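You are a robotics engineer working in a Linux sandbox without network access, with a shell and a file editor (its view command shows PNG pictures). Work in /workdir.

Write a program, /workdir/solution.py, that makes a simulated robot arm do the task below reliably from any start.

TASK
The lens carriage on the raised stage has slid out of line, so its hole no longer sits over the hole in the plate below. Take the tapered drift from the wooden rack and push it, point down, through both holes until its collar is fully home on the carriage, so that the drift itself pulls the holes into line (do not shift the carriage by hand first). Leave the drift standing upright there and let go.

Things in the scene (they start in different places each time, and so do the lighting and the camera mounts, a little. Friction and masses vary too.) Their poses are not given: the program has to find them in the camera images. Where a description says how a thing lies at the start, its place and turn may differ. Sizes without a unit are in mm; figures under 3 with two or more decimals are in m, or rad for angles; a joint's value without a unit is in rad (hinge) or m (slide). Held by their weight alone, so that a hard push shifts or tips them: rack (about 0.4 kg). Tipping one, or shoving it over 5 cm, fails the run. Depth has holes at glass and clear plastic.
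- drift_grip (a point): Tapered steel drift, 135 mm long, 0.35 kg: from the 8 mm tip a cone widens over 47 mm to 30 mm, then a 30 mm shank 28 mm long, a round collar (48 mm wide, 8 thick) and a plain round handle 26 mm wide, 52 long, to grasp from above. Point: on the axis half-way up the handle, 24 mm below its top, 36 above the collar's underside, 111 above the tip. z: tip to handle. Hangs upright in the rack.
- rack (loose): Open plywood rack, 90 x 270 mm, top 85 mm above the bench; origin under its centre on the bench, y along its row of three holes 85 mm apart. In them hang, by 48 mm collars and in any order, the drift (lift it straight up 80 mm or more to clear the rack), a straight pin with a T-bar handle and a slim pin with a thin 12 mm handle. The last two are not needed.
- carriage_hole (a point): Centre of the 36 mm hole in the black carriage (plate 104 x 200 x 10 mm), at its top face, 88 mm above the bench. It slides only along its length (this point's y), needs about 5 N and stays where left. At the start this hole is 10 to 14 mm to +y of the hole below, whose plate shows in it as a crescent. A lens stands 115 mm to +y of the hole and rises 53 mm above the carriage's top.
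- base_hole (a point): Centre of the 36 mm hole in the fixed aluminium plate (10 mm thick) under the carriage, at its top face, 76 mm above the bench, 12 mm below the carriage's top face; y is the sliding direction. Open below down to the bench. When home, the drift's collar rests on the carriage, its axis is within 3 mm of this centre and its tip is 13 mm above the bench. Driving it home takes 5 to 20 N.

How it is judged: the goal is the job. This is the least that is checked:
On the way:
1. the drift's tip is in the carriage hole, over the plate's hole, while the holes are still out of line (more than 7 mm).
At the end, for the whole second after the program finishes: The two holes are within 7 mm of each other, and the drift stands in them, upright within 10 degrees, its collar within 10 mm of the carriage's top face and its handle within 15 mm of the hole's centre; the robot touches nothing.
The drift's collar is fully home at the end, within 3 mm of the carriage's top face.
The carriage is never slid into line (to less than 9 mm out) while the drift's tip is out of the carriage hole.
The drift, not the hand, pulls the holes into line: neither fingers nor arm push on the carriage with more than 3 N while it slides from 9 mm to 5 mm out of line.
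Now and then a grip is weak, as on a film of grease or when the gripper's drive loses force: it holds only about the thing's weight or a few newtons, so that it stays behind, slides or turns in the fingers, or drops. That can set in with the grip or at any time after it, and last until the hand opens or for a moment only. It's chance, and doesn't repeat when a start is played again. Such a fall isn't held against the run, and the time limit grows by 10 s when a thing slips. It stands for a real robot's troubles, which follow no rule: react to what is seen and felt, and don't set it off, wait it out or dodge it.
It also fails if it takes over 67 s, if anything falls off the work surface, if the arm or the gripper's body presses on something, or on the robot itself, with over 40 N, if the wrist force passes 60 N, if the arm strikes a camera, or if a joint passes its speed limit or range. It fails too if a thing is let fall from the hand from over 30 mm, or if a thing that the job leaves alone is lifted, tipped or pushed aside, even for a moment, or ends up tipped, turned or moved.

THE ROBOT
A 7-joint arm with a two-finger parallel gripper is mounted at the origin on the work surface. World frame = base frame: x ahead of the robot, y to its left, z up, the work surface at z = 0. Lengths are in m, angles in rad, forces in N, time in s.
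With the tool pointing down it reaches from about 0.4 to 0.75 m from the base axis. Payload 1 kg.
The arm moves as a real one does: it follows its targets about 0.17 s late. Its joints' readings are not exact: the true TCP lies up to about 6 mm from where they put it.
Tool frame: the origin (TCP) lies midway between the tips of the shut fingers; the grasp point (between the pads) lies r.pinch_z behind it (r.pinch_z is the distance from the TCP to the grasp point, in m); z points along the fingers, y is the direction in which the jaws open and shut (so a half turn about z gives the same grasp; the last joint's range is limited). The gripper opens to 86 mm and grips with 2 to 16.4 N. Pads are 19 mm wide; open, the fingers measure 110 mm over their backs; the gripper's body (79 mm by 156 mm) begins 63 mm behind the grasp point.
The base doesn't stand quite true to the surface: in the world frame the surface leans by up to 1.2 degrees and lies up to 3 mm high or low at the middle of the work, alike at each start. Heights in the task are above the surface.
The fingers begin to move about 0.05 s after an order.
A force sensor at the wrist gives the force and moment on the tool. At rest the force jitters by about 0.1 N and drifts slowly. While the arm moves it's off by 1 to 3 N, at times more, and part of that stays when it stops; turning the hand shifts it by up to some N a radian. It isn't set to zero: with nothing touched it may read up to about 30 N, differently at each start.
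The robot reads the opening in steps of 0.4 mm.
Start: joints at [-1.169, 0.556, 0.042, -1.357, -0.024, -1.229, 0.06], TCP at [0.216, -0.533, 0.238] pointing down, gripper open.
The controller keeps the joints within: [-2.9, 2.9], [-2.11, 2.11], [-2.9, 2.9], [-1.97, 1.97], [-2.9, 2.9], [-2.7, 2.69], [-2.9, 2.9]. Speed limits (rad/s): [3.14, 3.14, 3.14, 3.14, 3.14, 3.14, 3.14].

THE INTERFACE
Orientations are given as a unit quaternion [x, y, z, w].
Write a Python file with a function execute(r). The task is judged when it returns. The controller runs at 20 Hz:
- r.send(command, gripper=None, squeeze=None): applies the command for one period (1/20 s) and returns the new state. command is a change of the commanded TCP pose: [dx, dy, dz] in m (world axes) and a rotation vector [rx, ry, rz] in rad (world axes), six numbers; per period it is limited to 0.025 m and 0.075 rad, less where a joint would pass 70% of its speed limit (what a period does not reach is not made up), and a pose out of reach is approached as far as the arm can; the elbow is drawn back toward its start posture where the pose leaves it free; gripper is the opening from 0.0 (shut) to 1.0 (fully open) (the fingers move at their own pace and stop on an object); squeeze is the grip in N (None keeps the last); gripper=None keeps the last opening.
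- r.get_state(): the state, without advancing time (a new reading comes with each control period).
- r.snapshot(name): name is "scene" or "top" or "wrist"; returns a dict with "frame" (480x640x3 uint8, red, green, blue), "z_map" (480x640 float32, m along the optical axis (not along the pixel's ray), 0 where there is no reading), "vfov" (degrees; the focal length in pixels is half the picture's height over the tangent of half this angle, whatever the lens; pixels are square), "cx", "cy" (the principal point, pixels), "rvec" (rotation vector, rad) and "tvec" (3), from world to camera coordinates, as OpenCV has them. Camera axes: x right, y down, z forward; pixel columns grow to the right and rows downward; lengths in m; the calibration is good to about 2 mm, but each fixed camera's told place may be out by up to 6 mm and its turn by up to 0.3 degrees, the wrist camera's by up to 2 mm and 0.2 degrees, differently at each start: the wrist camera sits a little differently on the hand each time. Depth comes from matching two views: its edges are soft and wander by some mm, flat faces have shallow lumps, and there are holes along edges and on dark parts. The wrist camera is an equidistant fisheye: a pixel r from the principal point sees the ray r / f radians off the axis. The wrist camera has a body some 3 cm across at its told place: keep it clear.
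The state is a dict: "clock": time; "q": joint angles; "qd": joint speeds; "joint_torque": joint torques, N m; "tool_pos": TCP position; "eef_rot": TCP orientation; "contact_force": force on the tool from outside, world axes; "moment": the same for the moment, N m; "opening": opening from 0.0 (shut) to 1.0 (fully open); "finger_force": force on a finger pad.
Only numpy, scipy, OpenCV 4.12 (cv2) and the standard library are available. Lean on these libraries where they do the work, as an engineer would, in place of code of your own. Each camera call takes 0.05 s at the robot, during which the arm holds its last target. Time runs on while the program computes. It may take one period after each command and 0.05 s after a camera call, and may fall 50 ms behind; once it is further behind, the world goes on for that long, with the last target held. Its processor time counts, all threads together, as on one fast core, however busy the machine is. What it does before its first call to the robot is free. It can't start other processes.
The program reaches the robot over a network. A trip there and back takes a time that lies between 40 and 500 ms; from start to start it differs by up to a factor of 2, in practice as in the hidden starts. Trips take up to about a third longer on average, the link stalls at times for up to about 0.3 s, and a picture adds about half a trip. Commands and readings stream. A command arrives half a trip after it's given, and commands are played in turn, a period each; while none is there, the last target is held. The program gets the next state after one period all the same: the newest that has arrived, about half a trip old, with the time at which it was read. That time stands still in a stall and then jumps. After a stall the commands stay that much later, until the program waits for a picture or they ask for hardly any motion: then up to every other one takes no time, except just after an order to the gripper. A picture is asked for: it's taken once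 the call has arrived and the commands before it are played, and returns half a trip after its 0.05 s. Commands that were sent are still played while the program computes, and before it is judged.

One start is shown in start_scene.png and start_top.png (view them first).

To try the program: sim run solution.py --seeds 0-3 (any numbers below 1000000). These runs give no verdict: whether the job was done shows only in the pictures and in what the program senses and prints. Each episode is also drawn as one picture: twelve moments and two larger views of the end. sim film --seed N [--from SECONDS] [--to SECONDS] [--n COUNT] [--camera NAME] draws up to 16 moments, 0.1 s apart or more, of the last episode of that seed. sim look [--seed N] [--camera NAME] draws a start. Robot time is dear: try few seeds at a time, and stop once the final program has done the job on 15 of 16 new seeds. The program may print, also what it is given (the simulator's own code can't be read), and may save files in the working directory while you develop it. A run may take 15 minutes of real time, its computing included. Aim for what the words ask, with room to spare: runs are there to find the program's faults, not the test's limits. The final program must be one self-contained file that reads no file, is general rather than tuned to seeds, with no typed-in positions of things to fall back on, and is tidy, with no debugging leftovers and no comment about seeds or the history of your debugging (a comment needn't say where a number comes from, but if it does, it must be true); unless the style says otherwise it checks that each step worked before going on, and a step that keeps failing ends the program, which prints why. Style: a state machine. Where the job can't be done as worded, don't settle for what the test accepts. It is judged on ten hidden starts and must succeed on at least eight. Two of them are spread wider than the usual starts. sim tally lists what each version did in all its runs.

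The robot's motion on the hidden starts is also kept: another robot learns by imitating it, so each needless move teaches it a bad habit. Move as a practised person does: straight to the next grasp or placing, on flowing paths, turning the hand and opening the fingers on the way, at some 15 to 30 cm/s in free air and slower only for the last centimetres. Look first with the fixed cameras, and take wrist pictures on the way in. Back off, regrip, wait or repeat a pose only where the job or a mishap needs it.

View /workdir/start_scene.png

View /workdir/start_top.png

```bash
cd /workdir; ls -la; sim --help; sim run --help; sim look --help; sim film --help; nproc; python3 -c "import matplotlib; print(1)"
```

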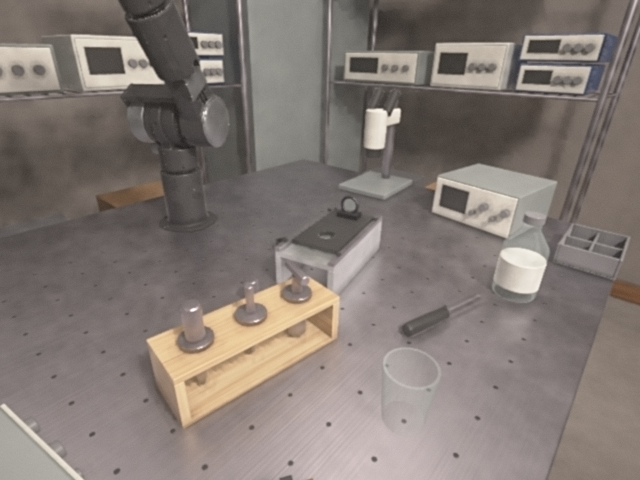

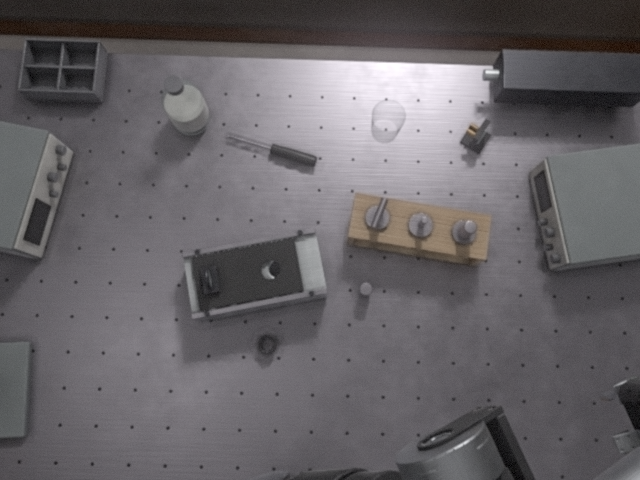

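```text
total 768
drwxr-xr-x  3 agent agent   4096 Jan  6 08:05 .
drwxr-xr-x 23 root  root    4096 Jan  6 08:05 ..
drwxr-xr-x  2 agent agent   4096 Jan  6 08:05 pics
-rw-r--r--  1 agent agent 375574 Jan  1  1970 start_scene.png
-rw-r--r--  1 agent agent 393861 Jan  1  1970 start_top.png
usage: sim [-h] {run,look,film,tally} ...

positional arguments:
  {run,look,film,tally}

options:
  -h, --help            show this help message and exit
usage: sim run [-h] [--seeds SEEDS] [--film] program

positional arguments:
  program

options:
  -h, --help     show this help message and exit
  --seeds SEEDS
  --film
usage: sim look [-h] [--seed SEED] [--camera CAMERA]

options:
  -h, --help       show this help message and exit
  --seed SEED
  --camera CAMERA
usage: sim film [-h] [--seed SEED] [--from START] [--to STOP] [--n N]
                [--camera CAMERA]

options:
  -h, --help       show this help message and exit
  --seed SEED
  --from START
  --to STOP
  --n N
  --camera CAMERA
4
Traceback (most recent call last):
  File "<string>", line 1, in <module>
    import matplotlib; print(1)
    ^^^^^^^^^^^^^^^^^
ModuleNotFoundError: No module named 'matplotlib'
```

```bash
cd /workdir; mkdir -p data; cat > grab.py <<'E'
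import numpy as np, pickle, time, os
def execute(r):
    s=r.get_state(); print(s, r.pinch_z, [a for a in dir(r) if not a.startswith('__')])
    d={'state':s}
    for n in ['top','scene','wrist']:
        d[n]=r.snapshot(n); print(n,r.get_state()['clock'],{k:v for k,v in d[n].items() if k not in('frame','z_map')})
    k=len(os.listdir('data'))
    pickle.dump(d,open('data/g_%d_%d.pkl'%(k,os.getpid()),'wb'))
E
time sim run grab.py --seeds 0-7; ls data pics
```

```text
seed 0: ran (1.95 s)
  peaks (forces smoothed over 0.04 s; joint_speed as a share of its limit): {'wrist_N': 0.21, 'joint_speed': 0.0}
  printed:
    {'clock': 0.0, 'q': array([-1.16986624,  0.55586463,  0.04339231, -1.36544163, -0.02174871,
           -1.22927253,  0.06032993]), 'qd': array([-0.00495099, -0.00106722, -0.00334496, -0.0002465 , -0.00051952,
            0.00125394,  0.00028673]), 'joint_torque': array([  0.26298659, -40.06812748,  -1.52852309,   8.99635321,
            -0.6100719 ,  -0.10025892,   0.06350649]), 'tool_pos': array([ 0.21521461, -0.52933784,  0.23548838]), 'eef_rot': array([ 0.82929862, -0.55878829, -0.0030231 , -0.00321082]), 'contact_force': array([  6.24950497,  12.06010296, -20.20376912]), 'moment': array([ 0.37737741, -0.02307007,  0.10151797]), 'finger_force': 0.0, 'opening': 0.9988543371522095} 0.0115 ['Unreachable', 'get_state', 'pinch_z', 'send', 'snapshot']
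    top 0.1667 {'vfov': 43.67276855681528, 'cx': 327.34138665410325, 'cy': 235.34210535525736, 'rvec': array([ 2.12019071, -2.13422135,  0.20646657]), 'tvec': array([-0.04446839,  0.53829088,  1.13831851])}
    scene 0.3833 {'vfov': 64.58223917874191, 'cx': 311.84920811952634, 'cy': 240.3091424246532, 'rvec': array([ 2.01068058,  0.72420063, -0.42563531]), 'tvec': array([-0.37415569, -0.10294237,  1.07696138])}
    wrist 0.6 {'vfov': 61.59852004250034, 'cx': 314.5100627057532, 'cy': 233.60244045041946, 'rvec': array([-0.58403316,  2.99284314,  0.4591063 ]), 'tvec': array([-0.01857923,  0.50759608,  0.55708217])}
seed 1: ran (2.13 s)
  peaks (forces smoothed over 0.04 s; joint_speed as a share of its limit): {'wrist_N': 0.21, 'joint_speed': 0.0}
  printed:
    {'clock': 0.0, 'q': array([-1.1698468 ,  0.55588245,  0.04336519, -1.36546098, -0.02174321,
           -1.2292211 ,  0.06029149]), 'qd': array([-4.69918593e-03, -4.27738102e-04, -5.97299385e-05,  1.24314011e-03,
           -3.03367504e-04, -5.31018027e-05,  7.80051576e-04]), 'joint_torque': array([  0.27218306, -39.99969701,  -1.49562606,   9.07781204,
            -0.54911489,  -0.07397682,   0.06243505]), 'tool_pos': array([ 0.21521579, -0.52934211,  0.23547294]), 'eef_rot': array([ 0.82930794, -0.55877452, -0.00301924, -0.00320389]), 'contact_force': array([  1.8093634 , -11.46262945,  -5.20888105]), 'moment': array([ 0.02703291, -0.00699078,  0.01231444]), 'finger_force': 0.0, 'opening': 0.9988543371522095} 0.0115 ['Unreachable', 'get_state', 'pinch_z', 'send', 'snapshot']
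    top 0.2 {'vfov': 43.67276855681528, 'cx': 327.34138665410325, 'cy': 235.34210535525736, 'rvec': array([ 2.07484723, -2.16319003,  0.20670908]), 'tvec': array([-0.01059178,  0.53532594,  1.15826845])}
    scene 0.475 {'vfov': 64.58223917874191, 'cx': 311.84920811952634, 'cy': 240.3091424246532, 'rvec': array([ 1.96034984,  0.68497018, -0.42167161]), 'tvec': array([-0.38754461, -0.08080083,  1.07084015])}
    wrist 0.75 {'vfov': 61.59852004250034, 'cx': 314.5100627057532, 'cy': 233.60244045041946, 'rvec': array([-0.58416872,  2.99284685,  0.45909753]), 'tvec': array([-0.01855799,  0.50760461,  0.55708048])}
seed 2: ran (1.93 s)
  peaks (forces smoothed over 0.04 s; joint_speed as a share of its limit): {'wrist_N': 0.21, 'joint_speed': 0.0}
  printed:
    {'clock': 0.0, 'q': array([-1.16982062,  0.55588312,  0.0433777 , -1.36544344, -0.02176437,
           -1.22920549,  0.06030445]), 'qd': array([-0.00215565,  0.00025929, -0.00088697, -0.00150185, -0.00051593,
           -0.00093171,  0.00024778]), 'joint_torque': array([ 2.61752079e-01, -4.00625084e+01, -1.59790083e+00,  8.99560679e+00,
           -5.91324640e-01, -9.56146446e-02, -1.05118972e-02]), 'tool_pos': array([ 0.21523566, -0.52934914,  0.2354785 ]), 'eef_rot': array([ 0.82931656, -0.55876186, -0.00300861, -0.00318972]), 'contact_force': array([ -0.46682524,  -4.39643792, -17.32911564]), 'moment': array([ 0.11512052, -0.25392866,  0.06032684]), 'finger_force': 0.0, 'opening': 0.9988543371522095} 0.0115 ['Unreachable', 'get_state', 'pinch_z', 'send', 'snapshot']
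    top 0.1583 {'vfov': 43.67276855681528, 'cx': 327.34138665410325, 'cy': 235.34210535525736, 'rvec': array([ 2.15499084, -2.11690603,  0.23652697]), 'tvec': array([-0.05635009,  0.54039969,  1.16279467])}
    scene 0.3667 {'vfov': 64.58223917874191, 'cx': 311.84920811952634, 'cy': 240.3091424246532, 'rvec': array([ 2.00966992,  0.72706973, -0.46041049]), 'tvec': array([-0.36633469, -0.11008552,  1.08647727])}
    wrist 0.5833 {'vfov': 61.59852004250034, 'cx': 314.5100627057532, 'cy': 233.60244045041946, 'rvec': array([-0.58398352,  2.99284276,  0.45909855]), 'tvec': array([-0.01858397,  0.50759751,  0.55708054])}
seed 3: ran (1.92 s)
  peaks (forces smoothed over 0.04 s; joint_speed as a share of its limit): {'wrist_N': 0.21, 'joint_speed': 0.0}
  printed:
    {'clock': 0.0, 'q': array([-1.16983948,  0.55587962,  0.04335828, -1.36544565, -0.02171704,
           -1.22923134,  0.06031059]), 'qd': array([-3.05447573e-03,  5.99136017e-04, -2.25870165e-03, -1.10092545e-03,
           -1.35017680e-03, -2.40786266e-03,  2.32218134e-05]), 'joint_torque': array([  0.33122686, -40.03328624,  -1.56217402,   8.93311246,
            -0.59310371,  -0.05589587,   0.07671679]), 'tool_pos': array([ 0.21522426, -0.52934097,  0.23547889]), 'eef_rot': array([ 0.82930044, -0.55878566, -0.00301067, -0.00321083]), 'contact_force': array([ 5.6819105 , -0.03446319,  0.50792849]), 'moment': array([-0.00623536, -0.07652593,  0.04126442]), 'finger_force': 0.0, 'opening': 0.9988543371522095} 0.0115 ['Unreachable', 'get_state', 'pinch_z', 'send', 'snapshot']
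    top 0.1583 {'vfov': 43.67276855681528, 'cx': 327.34138665410325, 'cy': 235.34210535525736, 'rvec': array([ 2.16128505, -2.11229182,  0.16690727]), 'tvec': array([-0.03316747,  0.51812727,  1.17846964])}
    scene 0.3667 {'vfov': 64.58223917874191, 'cx': 311.84920811952634, 'cy': 240.3091424246532, 'rvec': array([ 2.00333382,  0.72685037, -0.44018012]), 'tvec': array([-0.37047599, -0.11497211,  1.09167159])}
    wrist 0.575 {'vfov': 61.59852004250034, 'cx': 314.5100627057532, 'cy': 233.60244045041946, 'rvec': array([-0.58398352,  2.99284276,  0.45909855]), 'tvec': array([-0.01858674,  0.50759679,  0.55708256])}
seed 4: ran (1.91 s)
  peaks (forces smoothed over 0.04 s; joint_speed as a share of its limit): {'wrist_N': 0.21, 'joint_speed': 0.0}
  printed:
    {'clock': 0.0, 'q': array([-1.16984221,  0.55588327,  0.04337221, -1.36543006, -0.02173916,
           -1.22923267,  0.06026839]), 'qd': array([-3.72691308e-03, -1.11874242e-03, -2.70941197e-03,  1.59603101e-04,
           -6.89763195e-04, -1.70507782e-03,  1.87572119e-05]), 'joint_torque': array([ 2.86309547e-01, -4.01178895e+01, -1.58718074e+00,  9.00815614e+00,
           -6.24233584e-01, -5.52730413e-03, -2.70891735e-02]), 'tool_pos': array([ 0.21522664, -0.52934857,  0.2354821 ]), 'eef_rot': array([ 0.8293168 , -0.55876142, -0.00300931, -0.00320232]), 'contact_force': array([-14.12782115,  -1.17105479,  -4.27952819]), 'moment': array([-0.05648844,  0.38060329,  0.11141197]), 'finger_force': 0.0, 'opening': 0.9988543371522095} 0.0115 ['Unreachable', 'get_state', 'pinch_z', 'send', 'snapshot']
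    top 0.15 {'vfov': 43.67276855681528, 'cx': 327.34138665410325, 'cy': 235.34210535525736, 'rvec': array([ 2.21350445, -2.01816355,  0.20610024]), 'tvec': array([-0.07763954,  0.5324425 ,  1.16140226])}
    scene 0.3583 {'vfov': 64.58223917874191, 'cx': 311.84920811952634, 'cy': 240.3091424246532, 'rvec': array([ 1.97069496,  0.72992492, -0.46508947]), 'tvec': array([-0.36556548, -0.07202563,  1.08314069])}
    wrist 0.5583 {'vfov': 61.59852004250034, 'cx': 314.5100627057532, 'cy': 233.60244045041946, 'rvec': array([-0.58392656,  2.99284219,  0.45908434]), 'tvec': array([-0.01859956,  0.5075983 ,  0.55708271])}
seed 5: ran (1.99 s)
  peaks (forces smoothed over 0.04 s; joint_speed as a share of its limit): {'wrist_N': 0.21, 'joint_speed': 0.0}
  printed:
    {'clock': 0.0, 'q': array([-1.16983802,  0.55586265,  0.04336715, -1.3654753 , -0.02173546,
           -1.2292571 ,  0.0602625 ]), 'qd': array([-0.00407364, -0.00188046, -0.00139526, -0.00027335, -0.00059117,
           -0.0035319 , -0.0009796 ]), 'joint_torque': array([  0.31485173, -40.13451013,  -1.52446312,   8.90161431,
            -0.63658203,  -0.11260924,   0.09143194]), 'tool_pos': array([ 0.21521647, -0.5293241 ,  0.23547922]), 'eef_rot': array([ 0.82931827, -0.55875906, -0.00303043, -0.00321492]), 'contact_force': array([  2.77994313, -14.19244129,  -2.76775365]), 'moment': array([-0.96326483, -0.10807619, -0.40212996]), 'finger_force': 0.0, 'opening': 0.9988543371522095} 0.0115 ['Unreachable', 'get_state', 'pinch_z', 'send', 'snapshot']
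    top 0.175 {'vfov': 43.67276855681528, 'cx': 327.34138665410325, 'cy': 235.34210535525736, 'rvec': array([ 2.12149225, -2.15097806,  0.21980475]), 'tvec': array([-0.03769145,  0.5288486 ,  1.15332159])}
    scene 0.4 {'vfov': 64.58223917874191, 'cx': 311.84920811952634, 'cy': 240.3091424246532, 'rvec': array([ 1.98233198,  0.70723435, -0.40902714]), 'tvec': array([-0.39289883, -0.09275031,  1.07639962])}
    wrist 0.6333 {'vfov': 61.59852004250034, 'cx': 314.5100627057532, 'cy': 233.60244045041946, 'rvec': array([-0.58430101,  2.99285064,  0.45912309]), 'tvec': array([-0.01852891,  0.50760507,  0.55707652])}
seed 6: ran (2.04 s)
  peaks (forces smoothed over 0.04 s; joint_speed as a share of its limit): {'wrist_N': 0.21, 'joint_speed': 0.0}
  printed:
    {'clock': 0.0, 'q': array([-1.16986799,  0.55585946,  0.04336645, -1.36545399, -0.02177083,
           -1.22920885,  0.06029614]), 'qd': array([-0.00311554, -0.00125354, -0.00246838,  0.00028697, -0.00099971,
           -0.00181028,  0.00018183]), 'joint_torque': array([ 3.44341919e-01, -4.00032430e+01, -1.52560270e+00,  9.00862899e+00,
           -6.66819714e-01, -6.05380901e-02,  1.46582238e-02]), 'tool_pos': array([ 0.2152014 , -0.52935753,  0.23548945]), 'eef_rot': array([ 0.82930368, -0.55878103, -0.00300772, -0.00318182]), 'contact_force': array([-6.31540458, 16.03357426,  1.78884244]), 'moment': array([ 0.48968631,  0.24732408, -0.48738402]), 'finger_force': 0.0, 'opening': 0.9988543371522095} 0.0115 ['Unreachable', 'get_state', 'pinch_z', 'send', 'snapshot']
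    top 0.1833 {'vfov': 43.67276855681528, 'cx': 327.34138665410325, 'cy': 235.34210535525736, 'rvec': array([ 2.15028535, -2.12168626,  0.18985126]), 'tvec': array([-0.05672276,  0.54082243,  1.15764424])}
    scene 0.425 {'vfov': 64.58223917874191, 'cx': 311.84920811952634, 'cy': 240.3091424246532, 'rvec': array([ 1.99323247,  0.70428246, -0.4217997 ]), 'tvec': array([-0.38559765, -0.08672854,  1.07530844])}
    wrist 0.675 {'vfov': 61.59852004250034, 'cx': 314.5100627057532, 'cy': 233.60244045041946, 'rvec': array([-0.58450859,  2.99286257,  0.45910111]), 'tvec': array([-0.01849876,  0.50762467,  0.55707185])}
seed 7: ran (2.06 s)
  peaks (forces smoothed over 0.04 s; joint_speed as a share of its limit): {'wrist_N': 0.21, 'joint_speed': 0.0}
  printed:
    {'clock': 0.0, 'q': array([-1.16986086,  0.55588393,  0.04336231, -1.36548277, -0.021739  ,
           -1.2292508 ,  0.06029512]), 'qd': array([-0.00315111, -0.00020293, -0.00050581, -0.00123335, -0.00071564,
           -0.00068649, -0.00062607]), 'joint_torque': array([  0.40339916, -40.10995852,  -1.63941316,   9.0719542 ,
            -0.62926498,  -0.17382867,   0.06853599]), 'tool_pos': array([ 0.21520017, -0.529328  ,  0.235465  ]), 'eef_rot': array([ 0.82930196, -0.55878319, -0.00304139, -0.00321853]), 'contact_force': array([  3.36664996, -11.26350515,   1.25299923]), 'moment': array([-0.27091117, -0.09003245, -0.10717688]), 'finger_force': 0.0, 'opening': 0.9988543371522095} 0.0115 ['Unreachable', 'get_state', 'pinch_z', 'send', 'snapshot']
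    top 0.1833 {'vfov': 43.67276855681528, 'cx': 327.34138665410325, 'cy': 235.34210535525736, 'rvec': array([ 2.23357909, -1.99226927,  0.21051292]), 'tvec': array([-0.08342189,  0.52716513,  1.14141782])}
    scene 0.4333 {'vfov': 64.58223917874191, 'cx': 311.84920811952634, 'cy': 240.3091424246532, 'rvec': array([ 1.99219381,  0.65521153, -0.44258321]), 'tvec': array([-0.38432122, -0.08094954,  1.06233217])}
    wrist 0.6917 {'vfov': 61.59852004250034, 'cx': 314.5100627057532, 'cy': 233.60244045041946, 'rvec': array([-0.58448762,  2.99286257,  0.45909372]), 'tvec': array([-0.01850385,  0.50762567,  0.55707269])}
8 run
data:
g_0_868.pkl
g_1_869.pkl
g_2_870.pkl
g_3_872.pkl
g_4_1400.pkl
g_5_1403.pkl
g_6_1406.pkl
g_7_1409.pkl

pics:

real	0m13.490s
user	0m0.037s
sys	0m0.004s
```

```bash
cd /workdir; cat > v.py <<'E'
import pickle,glob,cv2,numpy as np
from scipy.spatial.transform import Rotation as R
fs=sorted(glob.glob('data/g_*'))
D=[pickle.load(open(f,'rb')) for f in fs]
def cloud(s):
    f=240/np.tan(np.radians(s['vfov'])/2)
    v,u=np.mgrid[:480,:640]; z=s['z_map']
    P=np.dstack([(u-s['cx'])/f*z,(v-s['cy'])/f*z,z])
    Rm=R.from_rotvec(s['rvec']).as_matrix()
    return (P-s['tvec'])@Rm
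ims=[];hs=[]
for d in D:
    s=d['top'];W=cloud(s)
    h=cv2.applyColorMap(np.clip((W[...,2]+.01)/.17*255,0,255).astype(np.uint8),cv2.COLORMAP_TURBO);h[s['z_map']==0]=0
    ims.append(s['frame'][...,::-1]);hs.append(h)
cv2.imwrite('a.png',np.vstack([np.hstack(ims[i:i+3]) for i in (0,3)]+[np.hstack(ims[6:]+[D[0]['wrist']['frame'][...,::-1]])]))
cv2.imwrite('b.png',np.vstack([np.hstack(hs[i:i+3]) for i in (0,3)]))
for n in ['top','scene','wrist']:
    s=D[0][n];Rm=R.from_rotvec(s['rvec']).as_matrix();c=-Rm.T@s['tvec'];print(n,c,Rm)
st=D[0]['state'];T=R.from_quat(st['eef_rot']).as_matrix();print(T,T.T@(c-st['tool_pos']),T.T@Rm.T)
E
python3 v.py
```

View /workdir/a.png

View /workdir/b.png

```text
top [ 0.30086135 -0.0277619   1.23975142] [[-0.0413015  -0.99913947 -0.00380738]
 [-0.98033676  0.0412596  -0.19297018]
 [ 0.19296122 -0.00423745 -0.98119723]]
scene [ 0.92095743 -0.5278995   0.42021154] [[ 0.78081157  0.62475283 -0.00414767]
 [ 0.28506527 -0.36216424 -0.88745414]
 [-0.55594162  0.6917521  -0.46087736]]
wrist [ 0.22761238 -0.61044431  0.37933606] [[-9.26610777e-01 -3.76021848e-01 -1.95930848e-04]
 [-3.58791055e-01  8.83993679e-01  2.99706782e-01]
 [-1.12523096e-01  2.77781832e-01 -9.54031345e-01]]
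[[ 0.37552384 -0.92681164 -0.00142725]
 [-0.92677294 -0.37552154  0.00868818]
 [-0.00858827 -0.00193988 -0.99996124]] [ 0.07858301  0.01868724 -0.14457987] [[ 5.24120075e-04 -9.56569979e-01 -2.91502317e-01]
 [ 9.99998334e-01 -8.34007203e-06  1.82536136e-03]
 [-1.74851703e-03 -2.91502788e-01  9.56568381e-01]]
```

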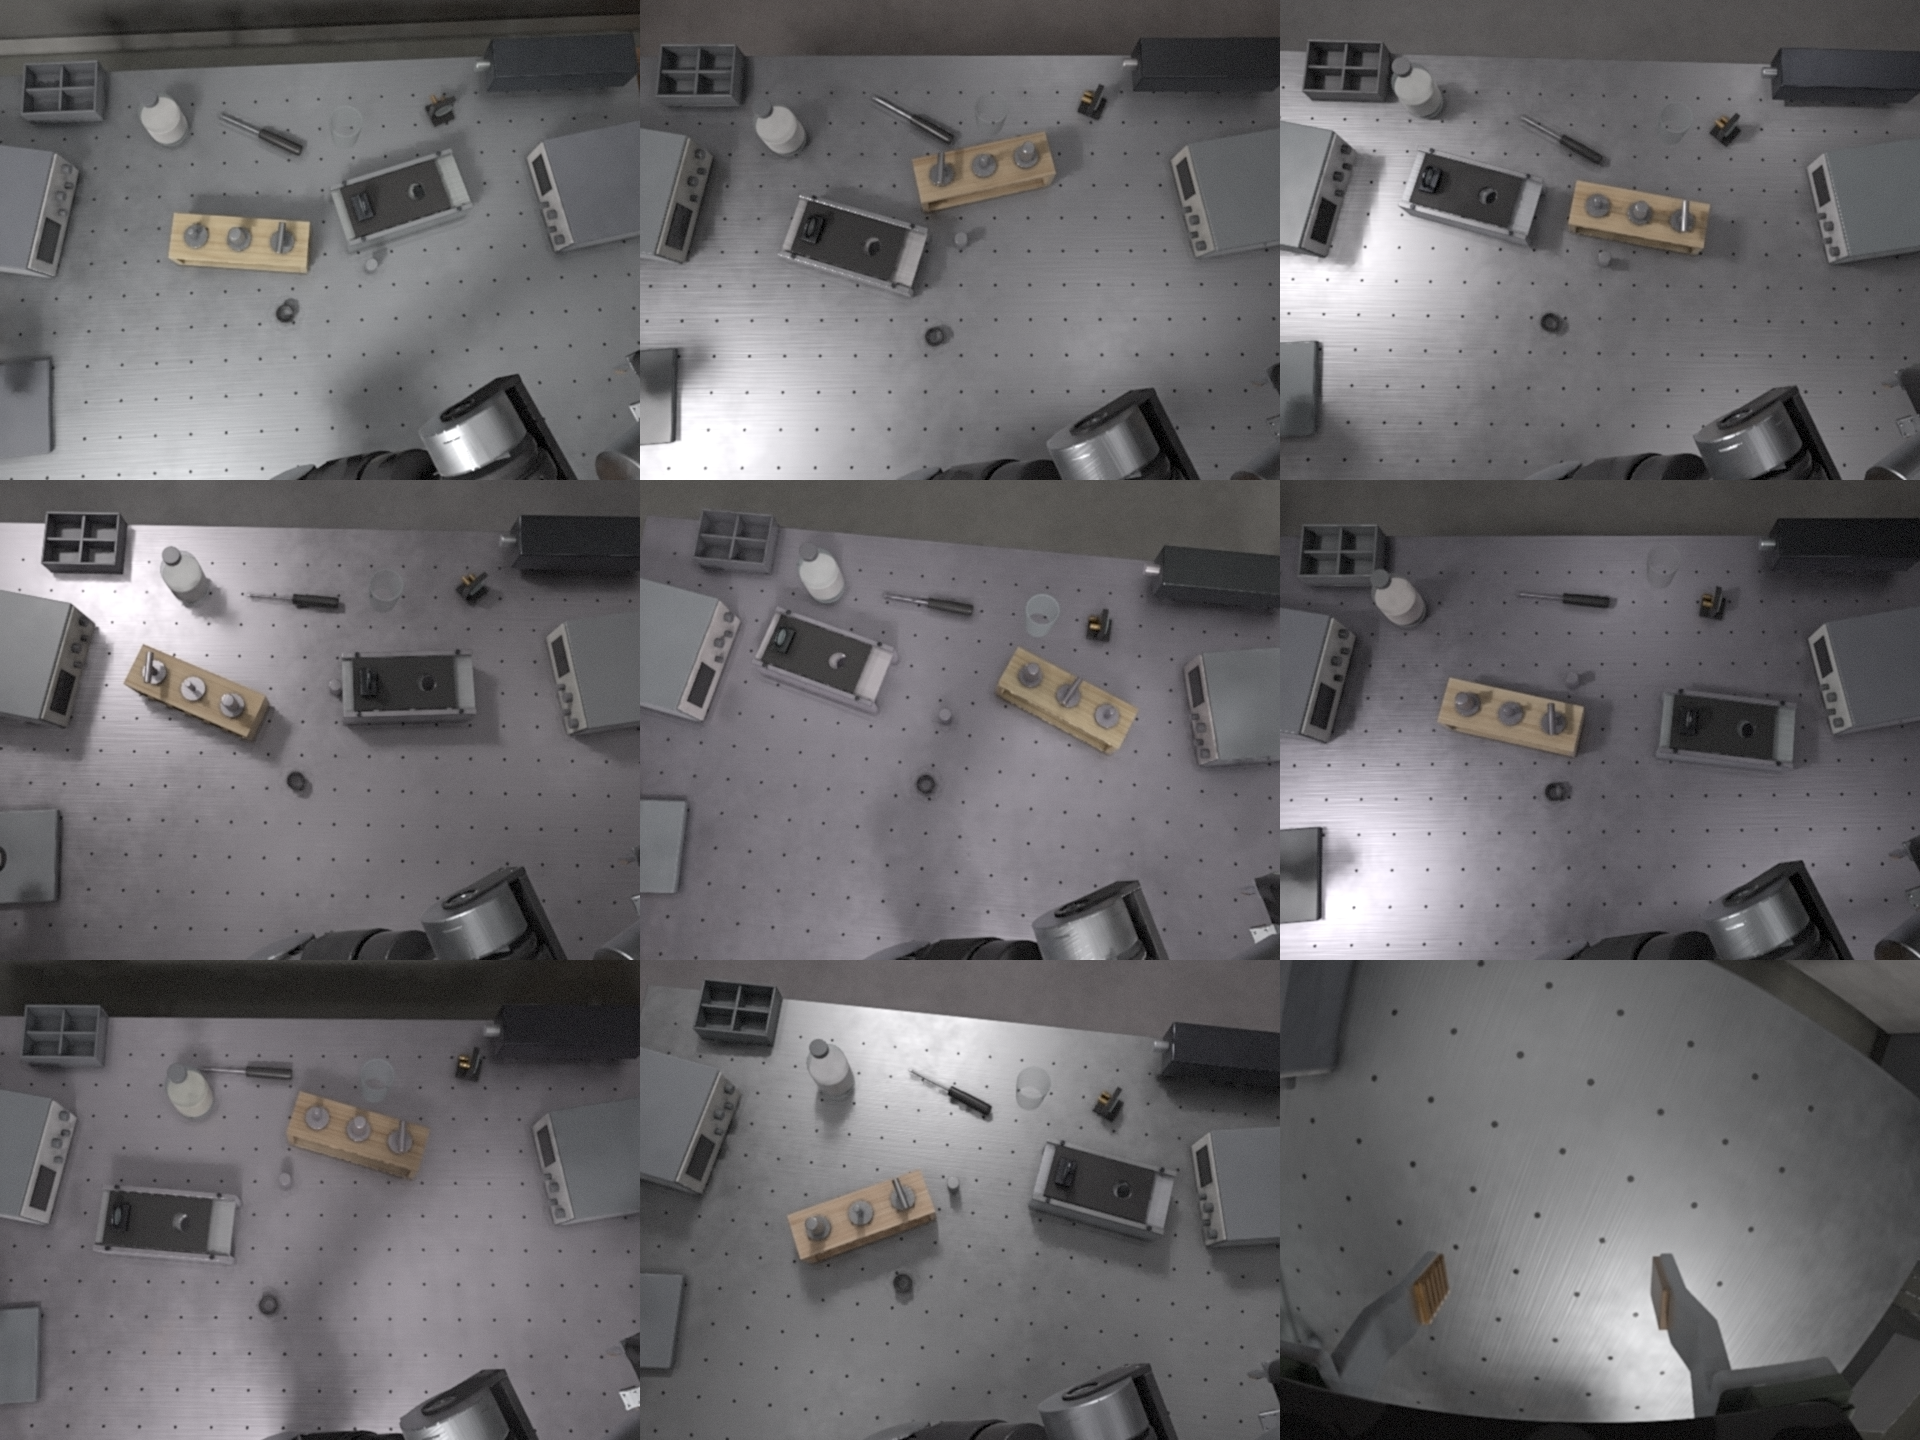

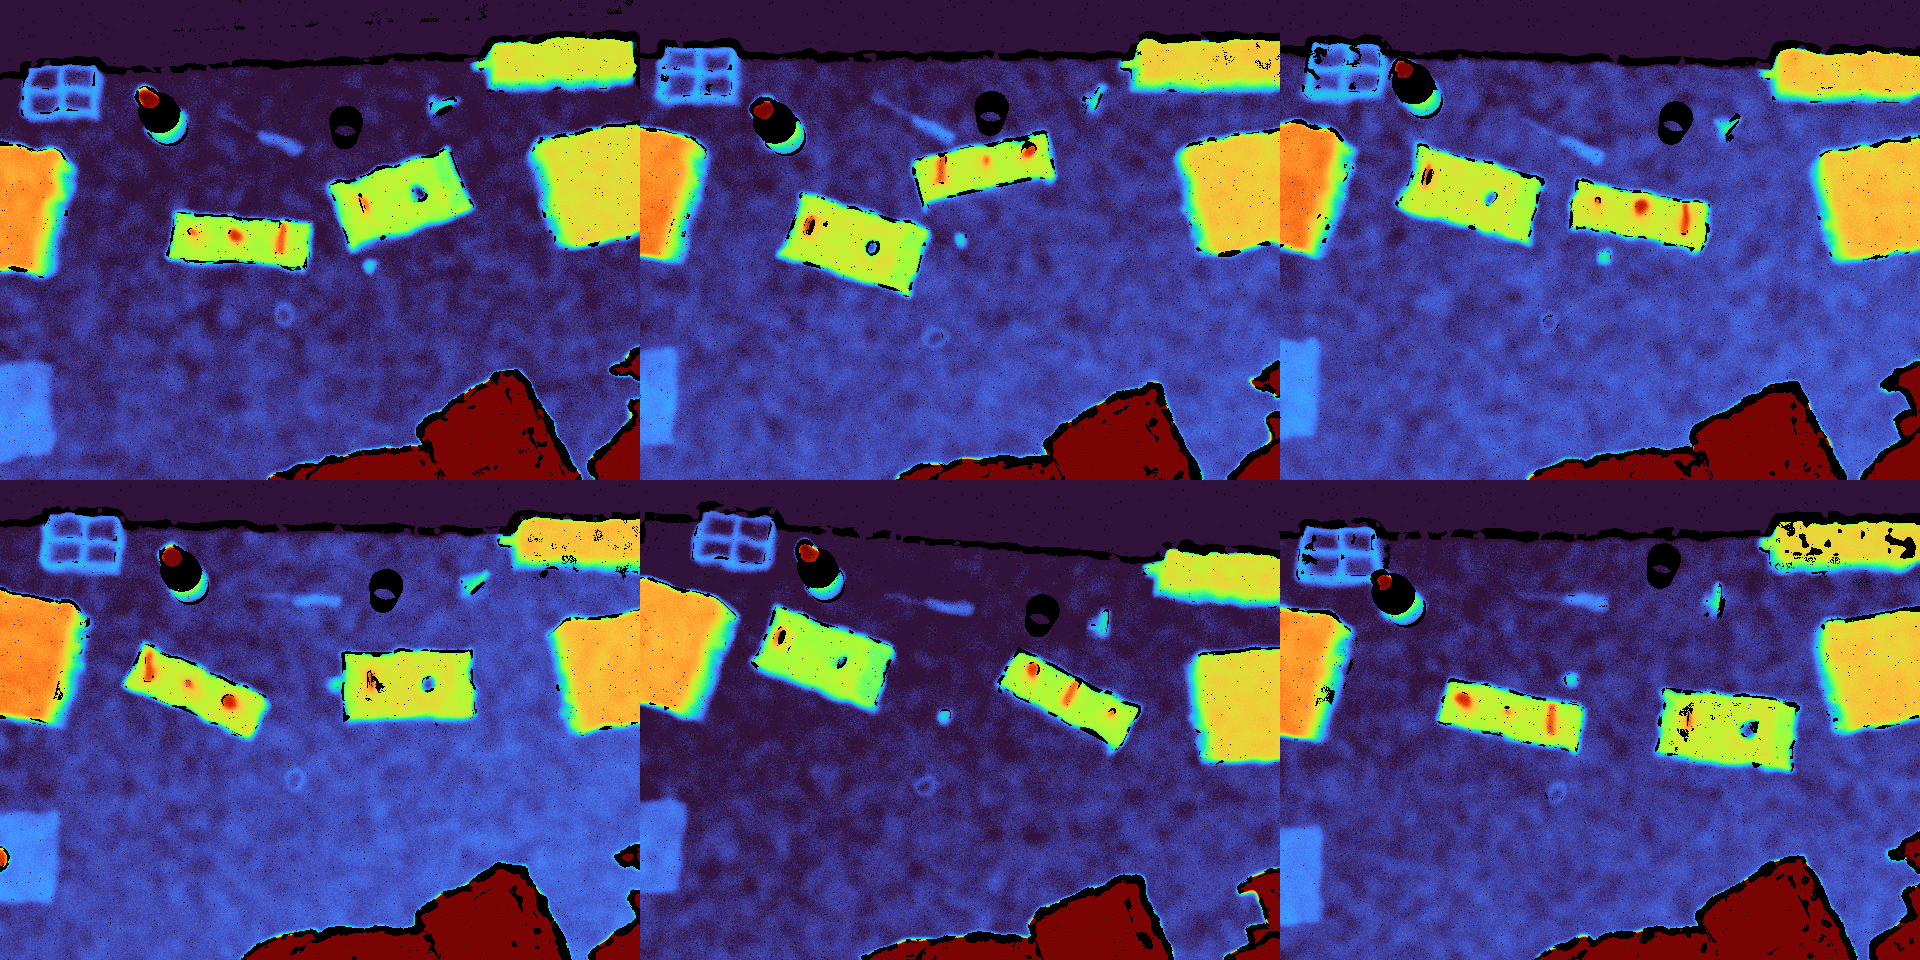

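```bash
cd /workdir; cat > v2.py <<'E'
exec(open('v.py').read().split('ims=[]')[0])
cv2.imwrite('a.png',np.vstack([np.hstack([cv2.resize(D[i]['top']['frame'][110:310,110:490,::-1],None,fx=2.5,fy=2.5,interpolation=cv2.INTER_CUBIC) for i in p]) for p in((0,1),(2,3),(4,5))]))
cv2.imwrite('b.png',np.vstack([np.hstack([D[i]['scene']['frame'][...,::-1] for i in p]) for p in((0,1,2),(3,4,5))]))
for d in D:
  for n in ['top','scene']:
    s=d[n];W=cloud(s)[s['z_map']>0];W=W[(abs(W[:,2])<.025)&(W[:,0]>.25)&(W[:,0]<.85)&(abs(W[:,1])<.45)]
    k=np.ones(len(W),bool)
    for t in(.012,.008,.005,.005):
        A=np.c_[W[:,0]-.55,W[:,1],np.ones(len(W))];c=np.linalg.lstsq(A[k],W[k,2],rcond=None)[0];e=W[:,2]-A@c;k=abs(e)<t
    print(n,np.degrees(c[:2]).round(2),(c[2]*1e3).round(1),e[k].std().round(4),end=' | ')
  print()
E
python3 v2.py
```

View /workdir/a.png

View /workdir/b.png

```text
top [-0.8   0.05] -6.0 0.0025 | scene [-0.67 -0.11] -3.7 0.0015 | 
top [-0.75 -0.18] -1.6 0.0025 | scene [-0.94 -0.03] 5.7 0.0015 | 
top [-0.41 -0.29] 1.0 0.0025 | scene [-0.65  0.01] -3.9 0.0016 | 
top [-0.74 -0.52] 1.1 0.0025 | scene [-0.62 -0.36] -4.8 0.0016 | 
top [-0.81 -0.29] -7.2 0.0025 | scene [-0.81 -0.22] 2.0 0.0017 | 
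top [-0.69 -0.28] -2.9 0.0024 | scene [-0.87 -0.37] -0.7 0.0016 | 
top [-0.67 -0.52] -3.4 0.0025 | scene [-0.54 -0.24] 0.1 0.0016 | 
top [-0.48 -0.39] -4.1 0.0025 | scene [-0.82 -0.26] -0.5 0.0015 |
```

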